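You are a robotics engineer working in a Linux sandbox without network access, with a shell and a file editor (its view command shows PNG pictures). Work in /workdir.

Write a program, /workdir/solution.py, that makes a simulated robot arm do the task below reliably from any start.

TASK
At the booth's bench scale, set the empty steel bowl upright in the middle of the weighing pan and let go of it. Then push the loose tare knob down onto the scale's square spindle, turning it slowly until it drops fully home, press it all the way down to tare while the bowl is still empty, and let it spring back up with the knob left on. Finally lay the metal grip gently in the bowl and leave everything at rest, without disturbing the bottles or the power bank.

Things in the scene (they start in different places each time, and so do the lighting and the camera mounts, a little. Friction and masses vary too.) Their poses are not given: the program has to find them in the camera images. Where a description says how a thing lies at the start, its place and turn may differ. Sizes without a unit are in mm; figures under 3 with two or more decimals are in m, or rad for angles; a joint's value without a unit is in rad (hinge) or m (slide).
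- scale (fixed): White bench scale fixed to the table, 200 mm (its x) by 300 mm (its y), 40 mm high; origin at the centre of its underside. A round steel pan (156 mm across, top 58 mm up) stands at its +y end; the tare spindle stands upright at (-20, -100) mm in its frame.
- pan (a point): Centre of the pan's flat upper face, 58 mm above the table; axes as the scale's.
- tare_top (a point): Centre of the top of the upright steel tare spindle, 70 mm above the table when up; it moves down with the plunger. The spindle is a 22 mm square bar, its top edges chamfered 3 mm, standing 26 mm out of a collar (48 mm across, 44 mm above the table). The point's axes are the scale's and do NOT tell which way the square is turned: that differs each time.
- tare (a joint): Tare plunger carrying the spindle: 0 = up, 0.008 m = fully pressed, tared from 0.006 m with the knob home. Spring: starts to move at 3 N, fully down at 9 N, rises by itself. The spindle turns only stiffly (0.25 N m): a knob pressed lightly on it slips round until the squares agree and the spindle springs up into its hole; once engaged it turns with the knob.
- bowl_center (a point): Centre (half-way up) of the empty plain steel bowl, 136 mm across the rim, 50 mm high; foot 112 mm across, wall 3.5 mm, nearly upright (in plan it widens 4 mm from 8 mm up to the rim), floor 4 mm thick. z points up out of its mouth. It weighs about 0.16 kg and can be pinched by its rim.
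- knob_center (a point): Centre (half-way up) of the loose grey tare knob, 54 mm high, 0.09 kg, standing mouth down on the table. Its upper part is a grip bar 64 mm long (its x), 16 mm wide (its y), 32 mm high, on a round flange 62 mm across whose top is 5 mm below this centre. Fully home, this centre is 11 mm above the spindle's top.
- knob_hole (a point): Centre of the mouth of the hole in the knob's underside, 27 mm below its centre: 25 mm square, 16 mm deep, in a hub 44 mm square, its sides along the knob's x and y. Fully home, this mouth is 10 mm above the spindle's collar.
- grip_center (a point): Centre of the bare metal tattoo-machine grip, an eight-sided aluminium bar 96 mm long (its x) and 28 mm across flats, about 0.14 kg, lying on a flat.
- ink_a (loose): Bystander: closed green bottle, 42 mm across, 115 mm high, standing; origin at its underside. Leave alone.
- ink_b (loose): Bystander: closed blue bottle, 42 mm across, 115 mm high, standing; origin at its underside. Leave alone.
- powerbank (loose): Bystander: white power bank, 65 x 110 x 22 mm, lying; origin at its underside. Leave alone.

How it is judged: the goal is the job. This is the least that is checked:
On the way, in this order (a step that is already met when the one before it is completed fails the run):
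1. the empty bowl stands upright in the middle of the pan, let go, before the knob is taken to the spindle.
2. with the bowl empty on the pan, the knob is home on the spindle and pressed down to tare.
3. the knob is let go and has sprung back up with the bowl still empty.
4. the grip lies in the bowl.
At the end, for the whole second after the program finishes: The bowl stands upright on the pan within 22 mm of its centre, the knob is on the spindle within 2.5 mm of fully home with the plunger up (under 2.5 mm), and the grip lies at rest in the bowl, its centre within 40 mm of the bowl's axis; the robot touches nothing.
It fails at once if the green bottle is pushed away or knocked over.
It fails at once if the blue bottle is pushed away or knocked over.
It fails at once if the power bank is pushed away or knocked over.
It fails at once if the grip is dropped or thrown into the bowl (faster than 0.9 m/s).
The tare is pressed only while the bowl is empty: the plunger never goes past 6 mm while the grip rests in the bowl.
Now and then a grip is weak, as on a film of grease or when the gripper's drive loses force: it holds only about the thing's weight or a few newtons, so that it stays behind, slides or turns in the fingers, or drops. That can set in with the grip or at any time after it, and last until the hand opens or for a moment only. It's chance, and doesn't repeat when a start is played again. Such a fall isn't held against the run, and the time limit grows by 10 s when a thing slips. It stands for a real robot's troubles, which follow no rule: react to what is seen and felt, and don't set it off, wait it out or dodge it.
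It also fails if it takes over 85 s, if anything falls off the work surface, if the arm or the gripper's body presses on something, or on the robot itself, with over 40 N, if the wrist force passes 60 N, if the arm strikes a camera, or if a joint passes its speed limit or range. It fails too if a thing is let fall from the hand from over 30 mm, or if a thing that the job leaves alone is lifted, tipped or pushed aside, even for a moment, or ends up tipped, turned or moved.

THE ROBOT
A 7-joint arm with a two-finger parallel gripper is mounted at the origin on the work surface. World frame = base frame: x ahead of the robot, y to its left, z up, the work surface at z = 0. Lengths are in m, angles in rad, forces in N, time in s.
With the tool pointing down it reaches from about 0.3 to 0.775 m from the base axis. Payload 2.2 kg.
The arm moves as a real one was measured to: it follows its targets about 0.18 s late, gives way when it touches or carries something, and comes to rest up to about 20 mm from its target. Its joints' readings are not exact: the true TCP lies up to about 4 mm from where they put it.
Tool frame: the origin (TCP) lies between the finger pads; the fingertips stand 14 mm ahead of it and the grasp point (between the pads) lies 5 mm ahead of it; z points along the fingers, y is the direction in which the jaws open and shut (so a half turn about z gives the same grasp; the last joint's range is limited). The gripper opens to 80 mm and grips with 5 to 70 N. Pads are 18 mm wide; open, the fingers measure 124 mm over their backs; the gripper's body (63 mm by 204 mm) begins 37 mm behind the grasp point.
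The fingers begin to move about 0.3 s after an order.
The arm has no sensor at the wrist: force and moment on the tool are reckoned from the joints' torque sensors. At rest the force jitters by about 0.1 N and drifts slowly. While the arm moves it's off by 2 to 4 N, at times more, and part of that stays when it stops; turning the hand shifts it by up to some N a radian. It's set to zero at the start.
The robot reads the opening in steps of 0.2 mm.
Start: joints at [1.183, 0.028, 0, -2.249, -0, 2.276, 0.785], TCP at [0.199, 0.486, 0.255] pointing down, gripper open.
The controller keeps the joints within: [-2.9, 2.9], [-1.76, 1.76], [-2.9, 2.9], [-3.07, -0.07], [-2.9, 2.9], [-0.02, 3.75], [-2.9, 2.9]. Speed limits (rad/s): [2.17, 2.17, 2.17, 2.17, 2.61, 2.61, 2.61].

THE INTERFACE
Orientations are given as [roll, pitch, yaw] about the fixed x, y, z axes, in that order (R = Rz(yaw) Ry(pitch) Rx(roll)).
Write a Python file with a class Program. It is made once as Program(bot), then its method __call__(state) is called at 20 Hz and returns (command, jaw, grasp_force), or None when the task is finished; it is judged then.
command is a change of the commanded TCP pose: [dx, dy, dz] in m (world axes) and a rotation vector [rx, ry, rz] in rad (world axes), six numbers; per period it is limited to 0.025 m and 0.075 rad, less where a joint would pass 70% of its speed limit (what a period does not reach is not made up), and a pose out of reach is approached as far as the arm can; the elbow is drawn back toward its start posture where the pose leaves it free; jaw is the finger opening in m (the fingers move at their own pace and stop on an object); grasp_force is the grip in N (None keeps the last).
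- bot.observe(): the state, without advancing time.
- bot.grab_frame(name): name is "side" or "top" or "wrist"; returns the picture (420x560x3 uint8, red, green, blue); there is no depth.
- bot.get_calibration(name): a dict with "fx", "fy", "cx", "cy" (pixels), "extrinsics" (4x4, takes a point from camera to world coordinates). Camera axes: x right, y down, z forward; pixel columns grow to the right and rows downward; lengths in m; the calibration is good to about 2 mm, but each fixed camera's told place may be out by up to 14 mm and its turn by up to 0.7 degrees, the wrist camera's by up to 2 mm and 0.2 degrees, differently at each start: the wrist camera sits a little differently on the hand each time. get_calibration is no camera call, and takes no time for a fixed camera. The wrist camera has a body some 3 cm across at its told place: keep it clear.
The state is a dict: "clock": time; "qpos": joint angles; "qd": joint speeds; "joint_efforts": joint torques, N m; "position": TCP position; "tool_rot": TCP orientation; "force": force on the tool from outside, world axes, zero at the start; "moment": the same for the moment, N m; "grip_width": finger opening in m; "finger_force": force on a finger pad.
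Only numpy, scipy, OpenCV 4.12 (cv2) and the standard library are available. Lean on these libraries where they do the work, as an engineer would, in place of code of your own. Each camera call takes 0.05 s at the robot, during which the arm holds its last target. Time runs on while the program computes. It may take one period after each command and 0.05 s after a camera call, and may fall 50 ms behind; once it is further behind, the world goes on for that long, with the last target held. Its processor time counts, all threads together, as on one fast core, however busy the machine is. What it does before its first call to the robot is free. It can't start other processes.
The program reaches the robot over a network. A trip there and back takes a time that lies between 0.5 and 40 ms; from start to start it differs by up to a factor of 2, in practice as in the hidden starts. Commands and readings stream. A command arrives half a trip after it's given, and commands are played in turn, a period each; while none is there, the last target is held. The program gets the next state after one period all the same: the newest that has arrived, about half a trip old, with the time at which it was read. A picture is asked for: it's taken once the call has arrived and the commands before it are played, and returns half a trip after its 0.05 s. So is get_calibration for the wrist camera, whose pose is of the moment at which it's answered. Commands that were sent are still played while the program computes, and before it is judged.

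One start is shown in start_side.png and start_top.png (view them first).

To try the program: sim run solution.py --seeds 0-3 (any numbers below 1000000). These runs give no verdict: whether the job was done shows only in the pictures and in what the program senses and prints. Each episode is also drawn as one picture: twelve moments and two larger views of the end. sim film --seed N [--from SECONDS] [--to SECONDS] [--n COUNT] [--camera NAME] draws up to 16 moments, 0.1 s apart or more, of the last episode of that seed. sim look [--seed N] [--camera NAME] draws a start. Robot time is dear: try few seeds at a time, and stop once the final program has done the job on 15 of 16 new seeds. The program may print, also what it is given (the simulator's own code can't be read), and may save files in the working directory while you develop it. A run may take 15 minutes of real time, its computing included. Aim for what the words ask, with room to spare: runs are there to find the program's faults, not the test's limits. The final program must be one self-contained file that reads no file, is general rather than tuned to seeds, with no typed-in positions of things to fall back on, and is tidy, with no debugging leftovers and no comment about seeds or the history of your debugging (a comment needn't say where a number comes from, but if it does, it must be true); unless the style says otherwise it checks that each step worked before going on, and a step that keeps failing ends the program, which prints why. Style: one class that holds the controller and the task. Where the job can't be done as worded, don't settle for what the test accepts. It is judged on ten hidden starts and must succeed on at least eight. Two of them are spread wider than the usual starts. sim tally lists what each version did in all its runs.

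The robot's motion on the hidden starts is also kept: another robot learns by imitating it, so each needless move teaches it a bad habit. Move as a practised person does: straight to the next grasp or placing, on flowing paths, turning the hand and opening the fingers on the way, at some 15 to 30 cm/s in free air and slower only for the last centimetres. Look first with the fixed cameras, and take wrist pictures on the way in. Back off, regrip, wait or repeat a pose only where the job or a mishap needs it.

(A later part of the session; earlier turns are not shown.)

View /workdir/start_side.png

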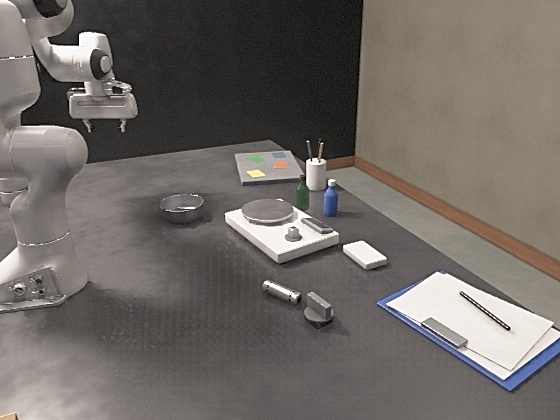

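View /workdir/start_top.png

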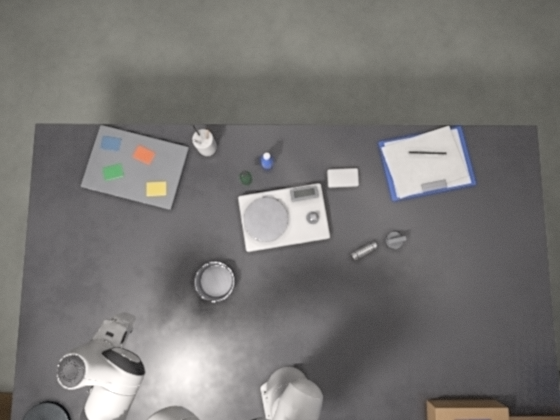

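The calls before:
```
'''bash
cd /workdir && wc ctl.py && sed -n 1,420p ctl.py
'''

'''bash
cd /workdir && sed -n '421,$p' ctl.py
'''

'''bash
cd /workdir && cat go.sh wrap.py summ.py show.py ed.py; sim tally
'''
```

```text
  745  4309 36480 ctl.py


# ------------------------------------------------------------------ motion

PERIOD = 0.05
LAGS = np.array([0.15, 0.245, 0.34])    # the arm is near the mean of its targets of these ages
SHUTTER = 0.055                         # age of a picture when the camera call returns
TRIES = 4

# The TCP's place in the thing's frame and the hand's roll there, the height above that at which the
# fingertips just clear the thing, the fingers' gap before and after closing, the squeeze,
# and other grasps for tight places as (shift along x, rise, roll).
Hold = namedtuple("Hold", "point roll entry opening width squeeze others")
HOLDS = {
    "bowl": Hold(np.array([0, -65.2, 39]) * MM, 0.095, 32 * MM, 30 * MM, 4 * MM, 50, []),
    "knob": Hold(np.array([0, 0, 40]) * MM, 0.0, 34 * MM, 42 * MM, 16 * MM, 40,
                 [(0, 6 * MM, 0), (0, 12 * MM, 0)]),
    "grip": Hold(np.array([0, 0, 22.5]) * MM, 0.0, 27 * MM, 50 * MM, 28 * MM, 40,
                 list(product(np.arange(-2, 3) * 12 * MM, [1.5 * MM], [-0.2, 0, 0.2]))),
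}


def progress(time, span):
    """Share of a stroke that is done: an even speed between two soft ramps."""
    ramp = min(0.55, 0.62 * span)

    def run_up(time):
        u = np.clip(time / ramp, 0, 1)
        return ramp * u ** 3 * (1 - u / 2) + np.maximum(time - ramp, 0)

    return (run_up(time) - run_up(time - span + ramp)) / (span - ramp)


def pace(change):
    """Seconds for a stroke in free air."""
    cruise = max(np.linalg.norm(change[:3]) / 0.27, np.abs(change[3:]).max() / 1.1)
    return cruise + min(0.55, 0.35 + 2 * cruise)


def up(height):
    return np.array([0, 0, height, 0, 0, 0])


def turn(angle):
    return np.array([0, 0, 0, 0, 0, angle])


class Program:
    """The task is a generator that yields once a period. It steers by adding smooth, overlapping
    strokes to a reference pose [x, y, z, roll, pitch, yaw]. A step that goes wrong raises RuntimeError.
    """

    def __init__(self, bot):
        self.bot = bot
        self.task = self.run()
        self.jaw, self.squeeze = 0.08, 40
        self.poses, self.forces = deque(maxlen=20), deque(maxlen=20)
        self.force_zero = 0.0
        self.sense(bot.observe())
        self.lens = bot.get_calibration("wrist")
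        self.mount = np.linalg.inv(hand_frame(self.pose)) @ self.lens["extrinsics"]
        self.picture_time = -np.inf

        self.rest_pose, self.base, self.sent = self.pose.copy(), self.pose.copy(), self.pose.copy()
        self.strokes, self.now, self.owed = [], 0.0, 0.0
        self.heading = np.zeros(2)  # which way the arm last moved: outward and upward, each -1 to 1
        self.wanted = deque([(self.clock, self.pose.copy())], maxlen=20)
        self.trim, self.error = np.zeros(6), np.zeros(6)
        self.firm = np.ones(6)      # 1 on the axes whose tracking error is worked off, 0 on those that give

        self.things = {}            # name: pose in the world
        self.rough = set()          # things the wrist camera has yet to find
        self.fixed_error = None     # where the wrist camera finds things, less where the fixed ones do
        self.square = []            # sightings of the spindle's square, as weighted phasors of four times its yaw
        self.load = None            # name of the thing in the hand
        self.held = None            # its pose in the tool frame
        self.held_width = 0.0
        self.picked_at = None
        self.tared = False

    def __call__(self, state):
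        self.sense(state)
        try:
            next(self.task)
        except StopIteration:
            return None
        except RuntimeError as reason:
            print("Giving up:", reason)
            return None
        return self.command(), self.jaw, self.squeeze

    # ------------------------------------------------------------ controller

    def sense(self, state):
        roll, pitch, yaw = state["tool_rot"]
        if self.poses:
            yaw = self.pose[5] + wrap(yaw - self.pose[5])
        self.pose = np.r_[state["position"], wrap(roll - np.pi), pitch, yaw]
        self.clock, self.width, self.pinch = state["clock"], state["grip_width"], state["finger_force"]
        self.poses.append((self.clock, self.pose))
        self.forces.append((self.clock, np.array(state["force"])))

    def recall(self, history, ages):
        """The mean of a history's values at some ages."""
        times, values = zip(*history)
        return np.array([np.interp(self.clock - np.asarray(ages), times, axis).mean() for axis in np.transpose(values)])

    def reference(self, ahead=0.0):
        return self.base + sum(np.multiply.outer(progress(self.now + ahead - start, span), change)
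                               for start, span, change in self.strokes)

    def goal(self):
        return self.base + sum(change for _, _, change in self.strokes)

    def time_left(self):
        return max((start + span - self.now for start, span, _ in self.strokes), default=0.0)

    def steer(self, change, span=None, delay=0.0):
        self.strokes.append((self.now + delay, span or pace(change), change))

    def correct(self, goal):
        """Bend the path under way toward a better known goal."""
        change = goal - self.goal()
        self.steer(change, max(pace(change) - 0.1, min(0.7, self.time_left())))

    def halt(self):
        self.base, self.strokes = self.reference(), []

    def drag(self, before, after):
        """Offset of the target that makes up for joint friction, which is greatest in the elbow."""
        stretch = [np.hypot(np.hypot(*pose[:2]) - 0.088, pose[2] - 0.127) for pose in (before, after)]
        moved = np.array([stretch[1] - stretch[0], after[2] - before[2]])
        self.heading = np.clip(self.heading + moved / (4 * MM), -1, 1)
        outward, upward = np.array([[4.4, -2.4], [-1.0, 1.5]]) @ self.heading * MM + 0.04 * moved / PERIOD
        return np.r_[outward * after[:2] / np.hypot(*after[:2]), upward, 0, 0, 0]

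    def command(self):
        """Follow the reference, and work off the error that friction and load leave in the arm."""
        # Time lost to a picture is made up over the next periods.
        self.owed = min(self.owed + max(self.clock - self.wanted[-1][0], PERIOD), 3 * PERIOD)
        advance = min(self.owed, 1.4 * PERIOD)
        self.now, self.owed = self.now + advance, self.owed - advance
        reference = self.reference()
        drag = self.drag(self.wanted[-1][1], reference)
        self.wanted.append((self.clock, reference))
        expected = self.recall(self.wanted, LAGS)
        # At speed most of the error is doubt about the lag, so it counts for less.
        calm = 1 / (1 + (np.linalg.norm((reference - expected) * [1, 1, 1, 0.2, 0.2, 0.2]) / 0.03) ** 2)
        limit = np.array([0.01] * 3 + [0.05] * 3)
        error = calm * np.clip(expected - self.pose, -limit, limit)
        self.error += self.firm * 0.5 * (error - self.error)
        self.trim = np.clip(self.trim + self.firm * 3 * PERIOD * error, -2.5 * limit, 2.5 * limit)
        step = reference + drag + self.trim + 0.4 * self.error - self.sent
        step /= max(1, np.linalg.norm(step[:3]) / 0.022, np.linalg.norm(step[3:]) / 0.068)
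        spin = hand_frame(self.sent + step)[:3, :3] @ hand_frame(self.sent)[:3, :3].T
        self.sent = self.sent + step
        return np.r_[step[:3], Rotation.from_matrix(spin).as_rotvec()]

    def finish(self, early=0.0):
        """Let the strokes run until that long before their end."""
        while self.time_left() > early:
            yield

    def wait_for(self, done, seconds):
        end = self.clock + seconds
        while not done() and self.clock < end:
            yield
        return done()

    def off_line(self):
        """How far beside its goal the hand will be when it has caught up with the reference."""
        off = self.pose - self.recall(self.wanted, LAGS) + self.reference() - self.goal()
        return np.hypot(*off[:2]) + 0.03 * abs(off[5])

    def zero_force(self):
        self.force_zero = self.recall(self.forces, [0, 0.05, 0.1])[2]

    def felt(self):
        """Upward force on the hand since it was last zeroed."""
        return self.recall(self.forces, [0, 0.05])[2] - self.force_zero

    def sinking(self):
        """The hand's downward speed."""
        return (self.recall(self.poses, 0.15)[2] - self.pose[2]) / 0.15

    def push(self, force, speed):
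        """One period of a downward move that ends in a steady push. Returns the force felt.

        The force reading is coarse, so the target's lead over the hand is kept within bounds too.
        """
        self.firm[2] = 0
        felt, lead = self.felt(), self.pose[2] - self.reference()[2]
        rate = np.clip(1.3 * (1 - felt / force), -0.5, 1)
        if lead < 8 * MM:
            rate = 1
        elif lead > 4 * MM + force * 1.8 * MM:
            rate = min(rate, 0)
        self.base = self.base - up(rate * speed * PERIOD)
        return felt

    def check_free(self):
        if np.linalg.norm(self.recall(self.forces, 0) - self.recall(self.forces, 0.5)) > 14:
            raise RuntimeError("the hand bumped into something")

    def check_hold(self):
        if not self.load:
            return
        if abs(self.width - self.held_width) > 2 * MM:
            raise RuntimeError(f"the {self.load} slipped")
        # Farther on, the destination is the nearest safe place for a load that is held weakly.
        if self.pinch < 0.4 * self.squeeze and np.linalg.norm(self.pose[:3] - self.picked_at[:3]) < 0.03:
            raise RuntimeError(f"the hold on the {self.load} is weak")

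    # -------------------------------------------------------------- planning

    def clearance(self, poses, ignore=None):
        """Least distance from the hand and its load to the things around, for each pose."""
        points = np.vstack([PALM, *finger_points(max(self.jaw, self.held_width))])
        if self.load:
            points = np.vstack([points, bulk_points(self.load, self.held)])
        turns = Rotation.from_euler("xyz", poses[:, 3:] + [np.pi, 0, 0]).as_matrix()
        points = points @ turns.transpose(0, 2, 1) + poses[:, None, :3]
        least = np.full(len(poses), np.inf) if ignore else points[..., 2].min(1)
        for name, pose in self.things.items():
            if name not in (ignore, self.load):
                local = (points - pose[:3, 3]) @ pose[:3, :3] / MM
                for centre, half_x, half_y, radius, top in BULK[name]:
                    out = np.abs(local[..., :2] - centre) - [half_x, half_y]
                    beside = np.hypot(out[..., 0].clip(0), out[..., 1].clip(0)) + out.max(2).clip(max=0) - radius
                    least = np.minimum(least, np.maximum(beside, local[..., 2] - top).min(1) * MM)
        return least

    def choose(self, poses, costs, ignore, room):
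        """Index of the cheapest pose that leaves room and that the arm reaches with ease."""
        poses = np.array(poses)
        twist = poses[:, 5] - np.arctan2(poses[:, 1], poses[:, 0])
        return np.argmin(costs + 400 * (room - self.clearance(poses, ignore)).clip(0)
                         + 50 * (np.hypot(*poses[:, :2].T) - 0.73).clip(0) + 100 * ((twist < -1.9) | (twist > 2.3)))

    def travel(self, goal):
        """Go on to a pose along the quickest arc that keeps clear."""
        start = self.goal()
        across = (goal - start) * [1, 1, 0, 1, 1, 1]
        span, plans = pace(across), []
        for extra in (0, 0.015, 0.03, 0.05, 0.08, 0.12):
            top = max(start[2], goal[2]) + extra
            rise, fall = up(top - start[2]), up(goal[2] - top)
            rising = pace(rise) if rise[2] > MM else max(self.time_left(), 0)
            for wait, late in product((0, 0.25, 0.5, 0.8) if rising else (0,),
                                      (None, 0, 0.25, 0.5, 0.8) if fall[2] < -MM else (None,)):
                begin = wait * rising
                drop = max(pace(fall), span) if late is None else pace(fall)
                sink = max(begin + span - (1 - (late or 0)) * drop, 0.6 * pace(rise) * (extra > 0))
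                plans.append((max(begin + span, sink + drop) + 8 * extra,
                              [(0, pace(rise), rise), (begin, span, across), (sink, drop, fall)]))
        times = np.linspace(0, span, 18)[1:-1]
        share = progress(times, span)
        # Next to either end, the hand need only be as far from things as it has strayed from that end.
        strayed = np.minimum(share, 1 - share) * np.linalg.norm(across * [1, 1, 1, 0, 0, 0.1])
        best = -np.inf, None
        for _, strokes in sorted(plans, key=lambda plan: plan[0]):
            ahead = strokes[1][0] + times
            poses = self.reference(ahead) + sum(np.outer(progress(ahead - a, b), change) for a, b, change in strokes)
            spare = (self.clearance(poses) - np.minimum(0.018, strayed))[strayed > 2 * MM].min(initial=1)
            if spare > best[0]:
                best = spare, strokes
            if spare >= 0:
                break
        for delay, span, change in best[1]:
            self.steer(change, span, delay)

    def squared(self, name, yaw):
        """A thing's pose, turned within its symmetry to face as near to a yaw as it can."""
        turned = yaw - yaw_of(self.things[name])
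        return self.things[name] @ frame([0, 0, 0], turned if name == "bowl" else turned - wrap(turned, np.pi))

    def grasp_pose(self, name, yaw, shift, rise, roll):
        hold = HOLDS[name]
        grasp = np.r_[hold.point + [shift, -roll * 9 * MM, rise], hold.roll + roll, 0, 0]
        return hand_pose(self.squared(name, yaw) @ hand_frame(grasp), yaw)

    def placing_pose(self, position, yaw):
        """The hand's pose at a yaw that stands the load at a position."""
        pose = np.array([0, 0, 0, HOLDS[self.load].roll, 0, yaw])
        if self.load == "knob":
            pose[4] = -np.arcsin(self.held[0, 2])
        pose[:3] = position - (hand_frame(pose) @ self.held)[:3, 3]
        return pose

    def levels(self, name, places):
        """Heights at which a thing would come to rest at some places."""
        scale, bowl = self.things["scale"], self.things["bowl"]
        local = (places - scale[:2, 3]) @ scale[:2, :2]

        def within(point, radius):
            return np.hypot(*(places - point[:2]).T) < radius

        return np.select(
            [within(bowl[:3, 3], 0.05) & (name != "bowl"), within(self.spindle(), 0.012) & (name == "knob"),
             within(self.pan(), 0.078), (np.abs(local) < [0.1, 0.15]).all(1)],
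            [bowl[2, 3] + BOWL_FLOOR, self.spindle(HOME)[2], self.pan()[2], scale[2, 3] + 0.04], scale[2, 3])

    def pan(self):
        return carry(self.things["scale"], PAN)

    def spindle(self, height=0.0):
        return carry(self.things["scale"], SPINDLE + [0, 0, height])

    # ---------------------------------------------------------- fixed cameras

    def survey(self, names):
        """Find things with the two fixed cameras."""
        images = [self.bot.grab_frame(name) for name in ("top", "side")]
        lenses = [self.bot.get_calibration(name) for name in ("top", "side")]
        top, side = (make_view(image, lens, np.array(lens["extrinsics"])) for image, lens in zip(images, lenses))
        if self.fixed_error is not None:
            top.pose[:3, 3] += self.fixed_error
        if not self.things:
            for name, place in zip(("green", "blue"), find_bottles(images[0], top)):
                self.things[name] = frame([*place, 0])
            self.rough |= set(self.things)
        for name, (shape, period, turns, step) in AFAR.items():
            if name in names:
                places, yaws = table_places(step, 0.92 if name == "bank" else 0.78), np.arange(turns) * period / turns
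                guesses = sweep(top, shape, places, yaws, step)
                if name == "knob":
                    guesses += sweep(side, shape, places, yaws, step)
                matches = [polish(top, shape, pose, 0.02, 0.7 * period / turns, 2.5 * MM) for pose in guesses]
                reach = 0.09 if name == "scale" else 0.024
                scores = [score + polish(side, shape, pose, reach, 0.3 * period / turns, reach / 12)[0]
                          for score, pose in matches]
                if max(scores) < 0.85 and name != "bank":
                    raise RuntimeError(f"the fixed cameras do not show the {name}")
                pose = matches[np.argmax(scores)][1]
                self.things[name] = polish(top, shape, pose, 3 * MM, 0.2 * period / turns, MM)[1]
                self.rough.add(name)
            pose = self.things[name]
            if name == "scale":
                # The side camera is shifted until it agrees with the top one about the scale.
                side.pose[:3, 3] += pose[:3, 3] - polish(side, shape, pose, 0.09, 0, 3 * MM)[1][:3, 3]
            blank(top, bulk_points(name, pose, 5 * MM))

    # ----------------------------------------------------------- wrist camera

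    def picture_due(self):
        return self.clock - self.picture_time > 0.3

    def snap(self):
        """A wrist picture with the fingers blanked, and the hand's frame at that moment."""
        image = self.bot.grab_frame("wrist")
        self.sense(self.bot.observe())
        self.picture_time = self.clock
        hand = hand_frame(self.recall(self.poses, SHUTTER))
        view = make_view(image, self.lens, hand @ self.mount)
        for points in finger_points(self.width):
            blank(view, carry(hand, points))
        return view, hand

    def in_sight(self, shape, pose):
        """Share of a model that a wrist picture taken now would show past the fingers and the load."""
        hand = hand_frame(self.pose)
        free = np.zeros((420, 560), np.uint8)
        free[15:-15, 15:-15] = 1
        view = camera(self.lens, hand @ self.mount)._replace(free=free, field=free)
        for points in finger_points(self.width) + ([bulk_points(self.load, self.held)] if self.load else []):
            blank(view, carry(hand, points))
        return shown(view, carry(pose, shape.points)).mean()

    def square_wanted(self):
        return len(self.square) < 2 and self.in_sight(SQUARE, frame(self.spindle())) > 0.97

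    def sight(self, view, name):
        """Update where a thing stands from a wrist picture. Returns whether it was seen."""
        shape, pose = NEAR[name], self.things[name]
        swing = {"bowl": 0, "scale": 0.015}.get(name, 0.06)
        if name in self.rough:
            turns = np.arange(-9, 9) * np.pi / 18 if name == "knob" else np.unique(np.linspace(-3, 3, 9) * swing)
            radius = 0.045 if self.fixed_error is None else 0.024
            pose = search(view, shape, pose[:3, 3], grid(radius, 2 * MM), yaw_of(pose) + turns, 2 * MM, 130)[1]
        shifts = np.linspace(-6, 6, 9) * MM
        turns = np.unique(np.linspace(-swing, swing, 5))
        pose = best_of(view, shape, variations(pose, np.zeros(3), shifts, shifts, 0, 0, 0, turns), 1.3 * MM, 110)[1]
        share, pose = refine(view, shape, pose, [3 * MM, 3 * MM, 0 if name == "grip" else 2 * MM, 0, 0, swing],
                             40)
        if share < (0.6 if name == "scale" else 0.5):
            return False
        self.rough.discard(name)
        if name == "scale" or self.fixed_error is None:
            shift = pose[:3, 3] - self.things[name][:3, 3]
            self.fixed_error = shift + (0 if self.fixed_error is None else self.fixed_error)
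            for other in self.rough:
                self.things[other][:3, 3] += shift
        self.things[name] = pose
        return True

    def sight_scale(self, view):
        """Update the scale, and the turn of the spindle's square if that shows."""
        if self.load != "bowl":
            blank(view, bulk_points("bowl", self.things["bowl"], 3 * MM))
        if not self.sight(view, "scale"):
            return False
        foot = self.spindle()
        if shown(view, foot + SQUARE.points).mean() > 0.8:
            score, pose = search(view, SQUARE, foot, grid(1.5 * MM, 0.7 * MM), np.radians(np.arange(0, 90, 6)), MM, 200)
            pose = refine(view, SQUARE, pose, [MM, MM, 0, 0, 0, 0.1])[1]
            self.square.append((score * pixels_per_metre(view, foot)) ** 2 * np.exp(4j * yaw_of(pose)))
        return True

    def sight_load(self, view, hand):
        """Update how the load sits in the fingers, then blank it."""
        shape, pose, pivot = HELD[self.load], hand @ self.held, np.linalg.inv(self.held)[:3, 3]
        few = np.linspace(-3, 3, 5) * MM
        # The pads square the bowl to a facet of its rim, which swings it along.
        along = np.linspace(-12, 12, 17) * MM if self.load == "bowl" else few
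        score, near = best_of(view, shape, variations(pose, pivot, along, few, 0, 0, 0, 0), 1.2 * MM)
        slips = variations(near, pivot, 2 * few, 0, np.arange(-16, 9, 2) * MM, 0, np.linspace(-0.42, 0.42, 13), 0)
        slip_score, slipped = best_of(view, shape, slips, 1.2 * MM)
        share, fitted = refine(view, shape, slipped if slip_score > 1.4 * score else near,
                               [2 * MM, 2 * MM, 0.5 * MM if self.load == "knob" else 0, 0, 0, 0])
        if share > 0.45:
```

```text
            pose = fitted
        self.held = np.linalg.inv(hand) @ pose
        blank(view, bulk_points(self.load, pose, 2 * MM))

    def sight_anywhere(self, name):
        """Look for a thing all over a wrist picture; it may lean on something. Returns whether it was seen."""
        view, _ = self.snap()
        (afar, period, turns, step), shape = AFAR[name], NEAR[name]
        places = self.things[name][:2, 3] + grid(0.2, step / 2)
        levels = self.levels(name, places)
        in_frame = shown(view, np.c_[places, levels])
        fits = [(0.0, None)]
        for level in np.unique(levels[in_frame]):
            yaws = np.linspace(0, period, 2 * turns if period else 1, endpoint=False)
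            for pose in sweep(view, afar, places[in_frame & (levels == level)], yaws, step / 2, level):
                swing = 0.1 if period else 0
                pose = polish(view, shape, pose, 0.012, swing, 1.5 * MM)[1]
                share, fitted = refine(view, shape, pose, [3 * MM, 3 * MM, 2 * MM, 0, 0, swing], 40)
                fits.append((share, fitted))
        share, pose = max(fits, key=lambda fit: fit[0])
        if share < 0.65:
            for _, pose in sorted(fits[1:], key=lambda fit: -fit[0])[:3]:
                rolls = 0 if name == "grip" else 1
                for size in (1, 0.3):
                    shifts, tilts = np.linspace(-12, 12, 5) * size * MM, np.linspace(-0.45, 0.45, 7) * size
                    poses = variations(pose, HOLDS[name].point * [0, 0, 1], shifts, shifts, 2 * shifts,
                                       np.unique(tilts * rolls), tilts, 0)
                    pose = best_of(view, shape, poses, 5 * size * MM)[1]
                share, pose = refine(view, shape, pose, [3 * MM] * 3 + [0.05 * rolls, 0.05, 0.05 * bool(period)], 40)
                fits.append((share - 0.05, pose))
            share, pose = max(fits, key=lambda fit: fit[0])
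        if share > 0.55:
            self.things[name] = pose
            self.rough.discard(name)
        return share > 0.55

    # ---------------------------------------------------------------- skills

    def line_up(self, aim, above, within, look):
        """Sink to a height above aim(), with a last look, until the hand is in line with it."""
        self.steer(aim() + up(above) - self.goal())
        looked, end = False, self.clock + 2.2
        while self.time_left() > 0.45 or (not looked or self.off_line() > within) and self.clock < end:
            self.check_hold()
            self.check_free()
            if not looked and np.hypot(*(self.pose - self.goal())[:2]) < 5 * within and self.picture_due():
                look()
                looked = True
                self.correct(aim() + up(above))
            yield

    def pick(self, name, then_yaw):
        """Reach for a thing, looking on the way in, and close on it."""
        hold = HOLDS[name]
        self.jaw, self.squeeze = hold.opening, hold.squeeze
        yaws = np.arange(-2.6, 3, 0.1) if name == "bowl" else yaw_of(self.things[name]) + np.arange(-2, 3) * np.pi
        grasps = np.array([(yaw, *other) for yaw in yaws for other in [(0, 0, 0)] + hold.others])
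        costs = ((grasps[:, 0] - self.pose[5]) ** 2 + (grasps[:, 0] - then_yaw) ** 2) / 2
        grasp = grasps[self.choose([self.grasp_pose(name, *grasp) for grasp in grasps],
                                   costs + np.abs(grasps[:, 1:]) @ [30, 60, 6], name, 0.012)]

        def aim():
            return self.grasp_pose(name, *grasp)

        hover = up(0.06)
        self.travel(aim() + hover)
        seen = False
        while not seen or self.time_left() > 0.6:
            self.check_free()
            if self.time_left() < -0.8:
                raise RuntimeError(f"the {name} is not where it was expected")
            if self.picture_due():
                spindle = name == "knob" and self.square_wanted()
                target = not seen and (self.in_sight(NEAR[name], self.things[name]) > 0.85 or self.time_left() < 0.3)
                if spindle or target:
                    view, _ = self.snap()
                    if spindle:
                        self.sight_scale(view)
                    if target and self.sight(view, name):
                        seen = True
                        self.correct(aim() + hover)
            yield
        yield from self.line_up(aim, hold.entry, 6 * MM, lambda: self.sight(self.snap()[0], name))
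        self.steer(up(-hold.entry), 0.85)
        while self.time_left() > 0.05:
            self.check_free()
            yield
        self.jaw = 0.0
        yield from self.wait_for(lambda: self.width < hold.width + 6 * MM or self.pinch > 5, 1.2)
        self.firm[:] = 0
        tight = yield from self.wait_for(lambda: self.pinch > 0.5 * hold.squeeze, 0.4)
        self.firm[:] = 1
        if not tight or abs(self.width - hold.width) > 2.5 * MM:
            raise RuntimeError(f"the fingers have no firm hold on the {name}")
        # Closing centres the thing between the pads and squares it to them.
        along, _, height = carry(np.linalg.inv(self.squared(name, self.pose[5])), self.pose[:3])
        self.held = np.linalg.inv(hand_frame(np.array([along, hold.point[1], height, hold.roll, 0, 0])))
        self.load, self.held_width, self.picked_at = name, self.width, self.pose.copy()

    def look_ahead(self, destination):
        """Take a picture of the load and of where it is going."""
        view, hand = self.snap()
        self.check_hold()
        self.sight_load(view, hand)
        if destination == "scale":
            self.sight_scale(view)
        elif destination == "bowl":
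            self.sight(view, "bowl")

    def bring(self, aim):
        """Carry the load to the pose that aim() gives, with a look at how it sits once it is lifted."""
        self.travel(aim())
        looked, lifted = False, self.clock + 0.55
        while self.time_left() > 0.55:
            self.check_hold()
            self.check_free()
            spindle = self.load == "knob" and not self.square and self.picture_due() and self.square_wanted()
            if spindle or not looked and self.clock > lifted:
                self.look_ahead("scale" if spindle else None)
                looked = True
                self.correct(aim())
            yield

    def touch_down(self, height):
        """Feel the way down until the load rests, which it should with the hand at this height."""
        self.zero_force()
        end = self.clock + 2.5
        while self.pose[2] > height - 0.008 and self.clock < end:
            felt = self.push(8, 0.025)
            if felt > 6 or self.pose[2] < height + 3 * MM and (felt > 2.5 or self.sinking() < 0.003):
                return
            yield

    def set_down(self, aim):
        """Lower the load to the pose that aim() gives, the last centimetre by feel."""
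        fall = aim() + up(0.01) - self.goal()
        self.steer(fall, pace(fall) + 4 * abs(fall[2]))
        while self.pose[2] > aim()[2] + 0.022:
            self.check_hold()
            self.check_free()
            if self.time_left() < 0:
                break
            yield
        yield from self.touch_down(aim()[2])

    def release(self, opening):
        """Open the fingers and start to draw them up."""
        self.things[self.load] = hand_frame(self.pose) @ self.held
        self.jaw, self.firm[:] = opening, 0
        if not (yield from self.wait_for(lambda: self.width > min(self.held_width + 3 * MM, opening - MM), 1.2)):
            raise RuntimeError("the fingers do not open")
        self.load, self.held_width = None, 0.0
        self.steer(up(self.pose[2] + 0.06 - self.goal()[2]))
        yield from self.finish(0.4)
        self.firm[:] = 1

    def confirm(self, name, level):
        """On the way up, check that the thing just let go is where it belongs."""
        self.things[name] = frame([*self.things[name][:2, 3], level], yaw_of(self.things[name]))
        yield from self.finish(0.25)
        for _ in range(4):
            if self.sight(self.snap()[0], name):
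                if self.in_place(name):
                    return
                break
            self.rough.add(name)
            yield from self.wait_for(self.picture_due, 1)
        raise RuntimeError(f"the {name} is not in its place")

    def in_place(self, name):
        place, within, height = {
            "bowl": (self.pan(), 14 * MM, 6 * MM),
            "knob": (self.spindle(HOME), 6 * MM, 6 * MM),
            "grip": (self.things["bowl"][:3, 3] + [0, 0, BOWL_FLOOR], 25 * MM, 15 * MM),
        }[name]
        off = self.things[name][:3, 3] - place
        return np.hypot(*off[:2]) < within and abs(off[2]) < height and (name != "knob" or self.tared)

    # ------------------------------------------------------------------ task

    def place_bowl(self):
        outward = np.arctan2(*self.pan()[1::-1])
        yield from self.pick("bowl", outward)
        yaws = np.arange(-2, 2, 0.1)
        yaw = yaws[self.choose([self.placing_pose(self.pan(), yaw) for yaw in yaws], (yaws - outward) ** 2, "scale", 0.015)]

        def aim():
            return self.placing_pose(self.pan(), yaw)

        yield from self.bring(lambda: aim() + up(0.028))
        yield from self.line_up(aim, 0.013, 5 * MM, lambda: self.look_ahead("scale"))
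        yield from self.touch_down(aim()[2])
        yield from self.release(HOLDS["bowl"].opening)
        yield from self.confirm("bowl", self.pan()[2])

    def mouth(self):
        """Where the held knob's mouth is, from the spindle's foot."""
        return (hand_frame(self.pose) @ self.held)[:3, 3] - self.spindle()

    def seat_knob(self, way):
        """Push the knob lightly onto the spindle, turning it slowly whenever it stops, until it drops."""
        start, end = self.base[5], self.clock + 8
        while (height := self.mouth()[2]) > HOME + 4 * MM:
            self.check_hold()
            if self.clock > end or abs(self.base[5] - start) > 1.9:
                return False
            if height > SPINDLE_TOP + 1.5 * MM:
                self.zero_force()
            elif height > HOME + 6 * MM:
                self.base = self.base + turn(way * 0.35 * PERIOD * np.clip(1.2 - self.sinking() / 0.012, 0, 1))
            self.firm[:] = height > HOME + 8 * MM
            self.push(5, 0.028)
            yield
        return True

    def press_knob(self):
        """Press the plunger to its stop, then ease it back up."""
        end = self.clock + 3
        while self.push(20, 0.045) < 13 or self.sinking() > 0.004:
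            if self.clock > end:
                break
            yield
        felt, depth = self.felt(), HOME - self.mouth()[2]
        self.steer(up(self.pose[2] + 5 * MM - self.goal()[2]), 0.45)
        yield from self.finish(0.05)
        return felt > 10 and depth > 4 * MM

    def tare(self):
        yield from self.pick("knob", 0.0)
        start = self.pose[5]

        @cache
        def plan(sightings):
            """The yaw at which the squares agree, and the way round in which the hand gets there."""
            yaws = np.angle(sum(sightings)) / 4 + np.arange(-4, 5) * np.pi / 2
            poses = [self.placing_pose(self.spindle(HOME - 8 * MM), yaw) for yaw in yaws]
            yaw = yaws[self.choose(poses, np.abs(yaws - start) + 0.6 * np.abs(yaws), "scale", 0.006)]
            return yaw, np.copysign(1, yaw - start)

        def aim():
            """The knob arrives a little short of that yaw, to be turned into it."""
            yaw, way = plan(tuple(self.square))
            return self.placing_pose(self.spindle(SPINDLE_TOP), yaw - way * 0.25)

        hover = up(0.024)
        yield from self.bring(lambda: aim() + hover)
        for _ in range(3):
            yield from self.line_up(aim, 9 * MM, 1.6 * MM, lambda: self.look_ahead("scale"))
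            self.zero_force()
            if (yield from self.seat_knob(plan(tuple(self.square))[1])) and (yield from self.press_knob()):
                break
            print(f"At {self.clock:.1f} s the knob did not go home.")
            self.steer(up((aim() + hover - self.goal())[2]))
            yield from self.finish(0.1)
            self.firm[:] = 1
            self.steer(aim() + hover - self.goal())
            yield from self.finish(0.3)
        else:
            raise RuntimeError("the knob does not go onto the spindle")
        self.tared = True
        yield from self.release(HOLDS["knob"].opening)
        yield from self.confirm("knob", self.spindle(HOME)[2])

    def lay_grip(self):
        def aim(yaw):
            return self.placing_pose(self.things["bowl"][:3, 3] + [0, 0, BOWL_FLOOR], yaw)

        yield from self.pick("grip", 0.0)
        yaws = np.arange(-2, 2, 0.05)
        yaw = yaws[self.choose([aim(yaw) for yaw in yaws], np.abs(yaws - self.pose[5]) + 0.3 * np.abs(yaws), "bowl", 0.015)]
        yield from self.bring(lambda: aim(yaw) + up(0.072))
        yield from self.line_up(lambda: aim(yaw), 0.053, 6 * MM, lambda: self.look_ahead("bowl"))
        yield from self.set_down(lambda: aim(yaw))
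        yield from self.release(42 * MM)
        yield from self.confirm("grip", self.things["bowl"][2, 3] + BOWL_FLOOR)

    def put_back(self):
        """Return a load that is still between the fingers to where it was picked, unless it falls first."""
        self.travel(self.picked_at + up(3 * MM))
        while self.time_left() > 0.1:
            if self.width < self.held_width / 2:
                self.halt()
                return
            self.check_free()
            yield
        yield from self.touch_down(self.picked_at[2])
        yield from self.release(HOLDS[self.load].opening)

    def recover(self, name):
        """After a mishap, empty the hand and find the thing again."""
        self.halt()
        self.firm[:] = 1
        if self.load and self.width > self.held_width / 2:
            yield from self.put_back()
        if self.load:
            place = (hand_frame(self.pose) @ self.held)[:2, 3]
            self.things[name] = frame([*place, self.levels(name, place[None])[0]], self.pose[5])
            self.load, self.held_width = None, 0.0
        self.jaw = HOLDS[name].opening
        yield from self.wait_for(lambda: self.pinch < 1, 0.6)
        for height in (0.13, 0.26):
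            start = self.goal()
            self.steer(up(max(self.things[name][2, 3] + height - start[2], 0.02)))
            yield from self.finish(-0.1)
            if self.sight_anywhere(name):
                return
        self.travel(self.rest_pose)
        yield from self.finish()
        self.survey([name])

    def run(self):
        self.survey(AFAR)
        steps = {"bowl": self.place_bowl, "knob": self.tare, "grip": self.lay_grip}
        tries = dict.fromkeys(steps, 0)
        while name := next((name for name in steps if not self.in_place(name)), None):
            tries[name] += 1
            if tries[name] > TRIES:
                raise RuntimeError(f"the step with the {name} keeps failing")
            try:
                yield from steps[name]()
            except RuntimeError as reason:
                print(f"At {self.clock:.1f} s {reason}.")
                yield from self.recover(name)
        yield from self.finish(-0.2)
        print("Done.")
```

```text
#!/bin/bash
# usage: go.sh seeds [extra wrapper]
cd /workdir; cat vis.py ctl.py > solution.py; cat solution.py wrap.py $2 > dev.py
sim run dev.py --seeds $1 | tee last.log | grep -v '^    ID\|printed:\|drawn'
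python3 - <<'P'
import re,os
for s,k in re.findall(r'seed (\d+):(?:(?!seed \d+:).)*?ID (\d+)',open('last.log').read(),re.S):
    if os.path.exists(f'data/tmp_{k}.pkl'): os.rename(f'data/tmp_{k}.pkl',f'data/run_{s}.pkl')
P
grep drawn last.log | tail -1

# ---- development wrapper
import pickle, time, traceback
_P, _refine, _mv = Program, refine, make_view
LOG = dict(ticks=[], pics=[], fits=[], notes=[])
def make_view(image, lens, pose):
    v = _mv(image, lens, pose)
    LOG['pics'].append(dict(im=image, lens=lens, pose=pose, t=ME.clock, view=v._replace(slope=None, field=None), hist=list(ME.poses)[-6:], width=ME.width, load=ME.load, held=ME.held, things={k:v.copy() for k,v in ME.things.items()}))
    return v
_best = best_of
def best_of(view, shape, poses, step, most=70):
    r = _best(view, shape, poses, step, most)
    LOG['fits'].append((len(LOG['pics']) - 1, [k for k, v in globals().items() if v is shape][0], -r[0], r[1].copy(), ME.load))
    return r
def refine(view, shape, start, slack, least=25):
    r = _refine(view, shape, start, slack, least)
    name = [k for k, v in globals().items() if v is shape][0]
    LOG['fits'].append((len(LOG['pics']) - 1, name, r[0], r[1].copy(), ME.load))
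    return r
class Program(_P):
    def __init__(self, bot):
        global ME
        ME = self
        self.id = '%d' % (abs(bot.get_calibration('top')['extrinsics'][0, 3]) * 1e7)
        print('ID', self.id)
        super().__init__(bot)
    def where(self):
        g, out = self.task, []
        while g is not None and getattr(g, 'gi_frame', None):
            out.append('%s:%d' % (g.gi_frame.f_code.co_name, g.gi_frame.f_lineno)); g = g.gi_yieldfrom
        return out
    def __call__(self, state):
        t = time.process_time()
        try:
            r = super().__call__(state)
            r = self.meddle(r)
        except Exception:
            traceback.print_exc(); print(traceback.format_exc()); r = None
        LOG['ticks'].append(dict(st=state, ref=self.reference(), sent=self.sent.copy(), trim=self.trim.copy(), jaw=self.jaw, where=self.where(), cpu=time.process_time() - t, held=self.held, load=self.load))
        if r is None or state['clock'] > 83:
            LOG['mount'] = self.mount; LOG['things'] = self.things
            for p in LOG['pics']: p['view'] = tuple(p['view'])
            pickle.dump(LOG, open('/workdir/data/tmp_%s.pkl' % self.id, 'wb'))
            return None
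        return r
    def meddle(self, r):
        return r
import sys,pickle,numpy as np,solution as V
np.set_printoptions(precision=1,suppress=True,linewidth=220,floatmode='fixed')
for sd in sys.argv[1:]:
    L=pickle.load(open(f'data/run_{sd}.pkl','rb'));K=L['ticks'];T=L['things'];out=[];last=None
    for k in K:
        w=[x.split(':')[0] for x in k['where'][1:4]];w=[x for x in w if x not in('finish','wait_for')];n=w[-1] if w else ''
        if n!=last: out.append([n,k['st']['clock'],[]]);last=n
        out[-1][2].append(k)
    print('== seed',sd,' '.join('%s %.1f'%(a[0][:5],b[1]-a[1]) for a,b in zip(out,out[1:])))
    fits=[(j,n,sh,p,ld) for j,n,sh,p,ld in L['fits'] if sh>0 or (sh==0 and str(sh)=='0.0')]
    print('  fits',' '.join('%s%s%d'%(n[:2].lower(),'*' if ld and n.startswith(ld.upper()) else '',sh*100) for j,n,sh,p,ld in fits))
    pan=V.carry(T['scale'],V.PAN);sp=V.carry(T['scale'],V.SPINDLE+[0,0,.054])
    # lateral error while fingertips pass the top of the thing
    ent=[]
    for i,a in enumerate(out):
        if a[0]=='bring' and out[i-1][0]=='pick':
            g=a[2][0]['st']['position'];P=np.array([k['st']['position'] for o in out[max(i-3,0):i] for k in o[2]][-45:]);m=P[:,2]<g[2]+.026
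            ent.append(np.hypot(*(P[m]-g)[:,:2].T).max()*1e3)
    print('  bowl',(T['bowl'][:3,3]-pan)*1e3,'knob',(T['knob'][:3,3]-sp)*1e3,'grip',(T['grip'][:3,3]-T['bowl'][:3,3])*1e3,'entry',np.array(ent),'sq',np.array([np.degrees(V.yaw_of(p))%90 for j,n,sh,p,ld in fits if n=='SQUARE']),'knobyaw %.1f'%(np.degrees(V.yaw_of(T['knob']))%90))
import sys,pickle,cv2,numpy as np,solution as V
from dbg import *
from scipy.spatial.transform import Rotation as Ro
np.set_printoptions(precision=1,suppress=True,linewidth=220,floatmode='fixed')
L=pickle.load(open(f'data/run_{sys.argv[1]}.pkl','rb'));mode=sys.argv[2]
a,b=(float(sys.argv[3]),float(sys.argv[4])) if len(sys.argv)>4 else (0,99)
if 't' in mode:
  for k in L['ticks'][::int(sys.argv[5]) if len(sys.argv)>5 else 2]:
    s=k['st']
    if a<=s['clock']<=b: print('%5.2f'%s['clock'],s['position']*1e3,'e',(s['position']-k['ref'][:3])*1e3,'s',(k['sent'][:3]-s['position'])*1e3,'rpy',np.degrees([V.wrap(s['tool_rot'][0]-np.pi),*s['tool_rot'][1:]]),'F',s['force'],'Mz%.2f w%.1f ff%.0f'%(s['moment'][2],s['grip_width']*1e3,s['finger_force']),k['where'][-1:] ,'%d'%(k['cpu']*1e3))
if 'p' in mode:
  ims=[]
  for i,p in enumerate(L['pics']):
    if not a<=p['t']<=b or i<2: continue
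    v=V.View(*p['view']);o=p['im'][...,::-1].copy();o[v.free==0]=o[v.free==0]*[1,.8,.8]
    for j,n,sh,pose,load in L['fits']:
      if j==i:
        draw(V,o,v,getattr(V,n),pose,(0,255,0) if sh>.55 else (0,0,255) if sh>=0 else (0,255,255))
        held=load and n.startswith(load.upper())
        q=np.diag([1,-1,-1,1])@L['mount']@np.linalg.inv(v.pose)@pose if held else pose
        print(i,'%.2f'%p['t'],n,'held' if held else '','%.2f'%sh,(V.carry(q,V.SPINDLE) if n=='SCALE' else q[:3,3])*1e3,Ro.from_matrix(q[:3,:3]).as_euler('xyz',degrees=True))
    cv2.putText(o,'%d %.1f'%(i,p['t']),(5,25),0,.8,(0,255,255),2);ims.append(o)
  n=4 if len(ims)<=16 else 6
  cv2.imwrite('pics/w.png',cv2.resize(tile(ims,n),None,fx=3.5/n,fy=3.5/n,interpolation=cv2.INTER_AREA))
class F:
    def __init__(s,p): s.p=p; s.s=open(p).read()
    def rep(s,a,b):
        assert s.s.count(a)==1,(s.s.count(a),a)
        s.s=s.s.replace(a,b)
    def between(s,a,b,new):
        i=s.s.index(a);j=s.s.index(b,i);s.s=s.s[:i]+new+s.s[j:]
    def save(s): open(s.p,'w').write(s.s)
version 1, probe0.py: 2 runs, on seeds 0-1; peak wrist force 0 N, highest fall 0 mm, largest shift of a thing to be left alone 0 mm
version 2, probe0.py: 24 runs, on seeds 0-23; peak wrist force 0 N, highest fall 0 mm, largest shift of a thing to be left alone 0 mm
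version 3, probe1.py: 1 runs, on seeds 0; peak wrist force 2 N, highest fall 0 mm, largest shift of a thing to be left alone 0 mm
version 4, dev.py: 1 runs, on seeds 0; peak wrist force 3 N, highest fall 0 mm, largest shift of a thing to be left alone 0 mm
version 5, dev.py: 1 runs, on seeds 0; peak wrist force 3 N, highest fall 0 mm, largest shift of a thing to be left alone 0 mm
version 6, dev.py: 1 runs, on seeds 0; peak wrist force 3 N, highest fall 0 mm, largest shift of a thing to be left alone 0 mm
version 7, dev.py: 1 runs, on seeds 0; peak wrist force 16 N, highest fall 0 mm, largest shift of a thing to be left alone 0 mm
version 8, dev.py: 4 runs, on seeds 1-4; peak wrist force 19 N, highest fall 0 mm, largest shift of a thing to be left alone 0 mm
version 9, dev.py: 8 runs, on seeds 3-10; peak wrist force 23 N, highest fall 0 mm, largest shift of a thing to be left alone 0 mm
The program as it stands hasn't run.
```

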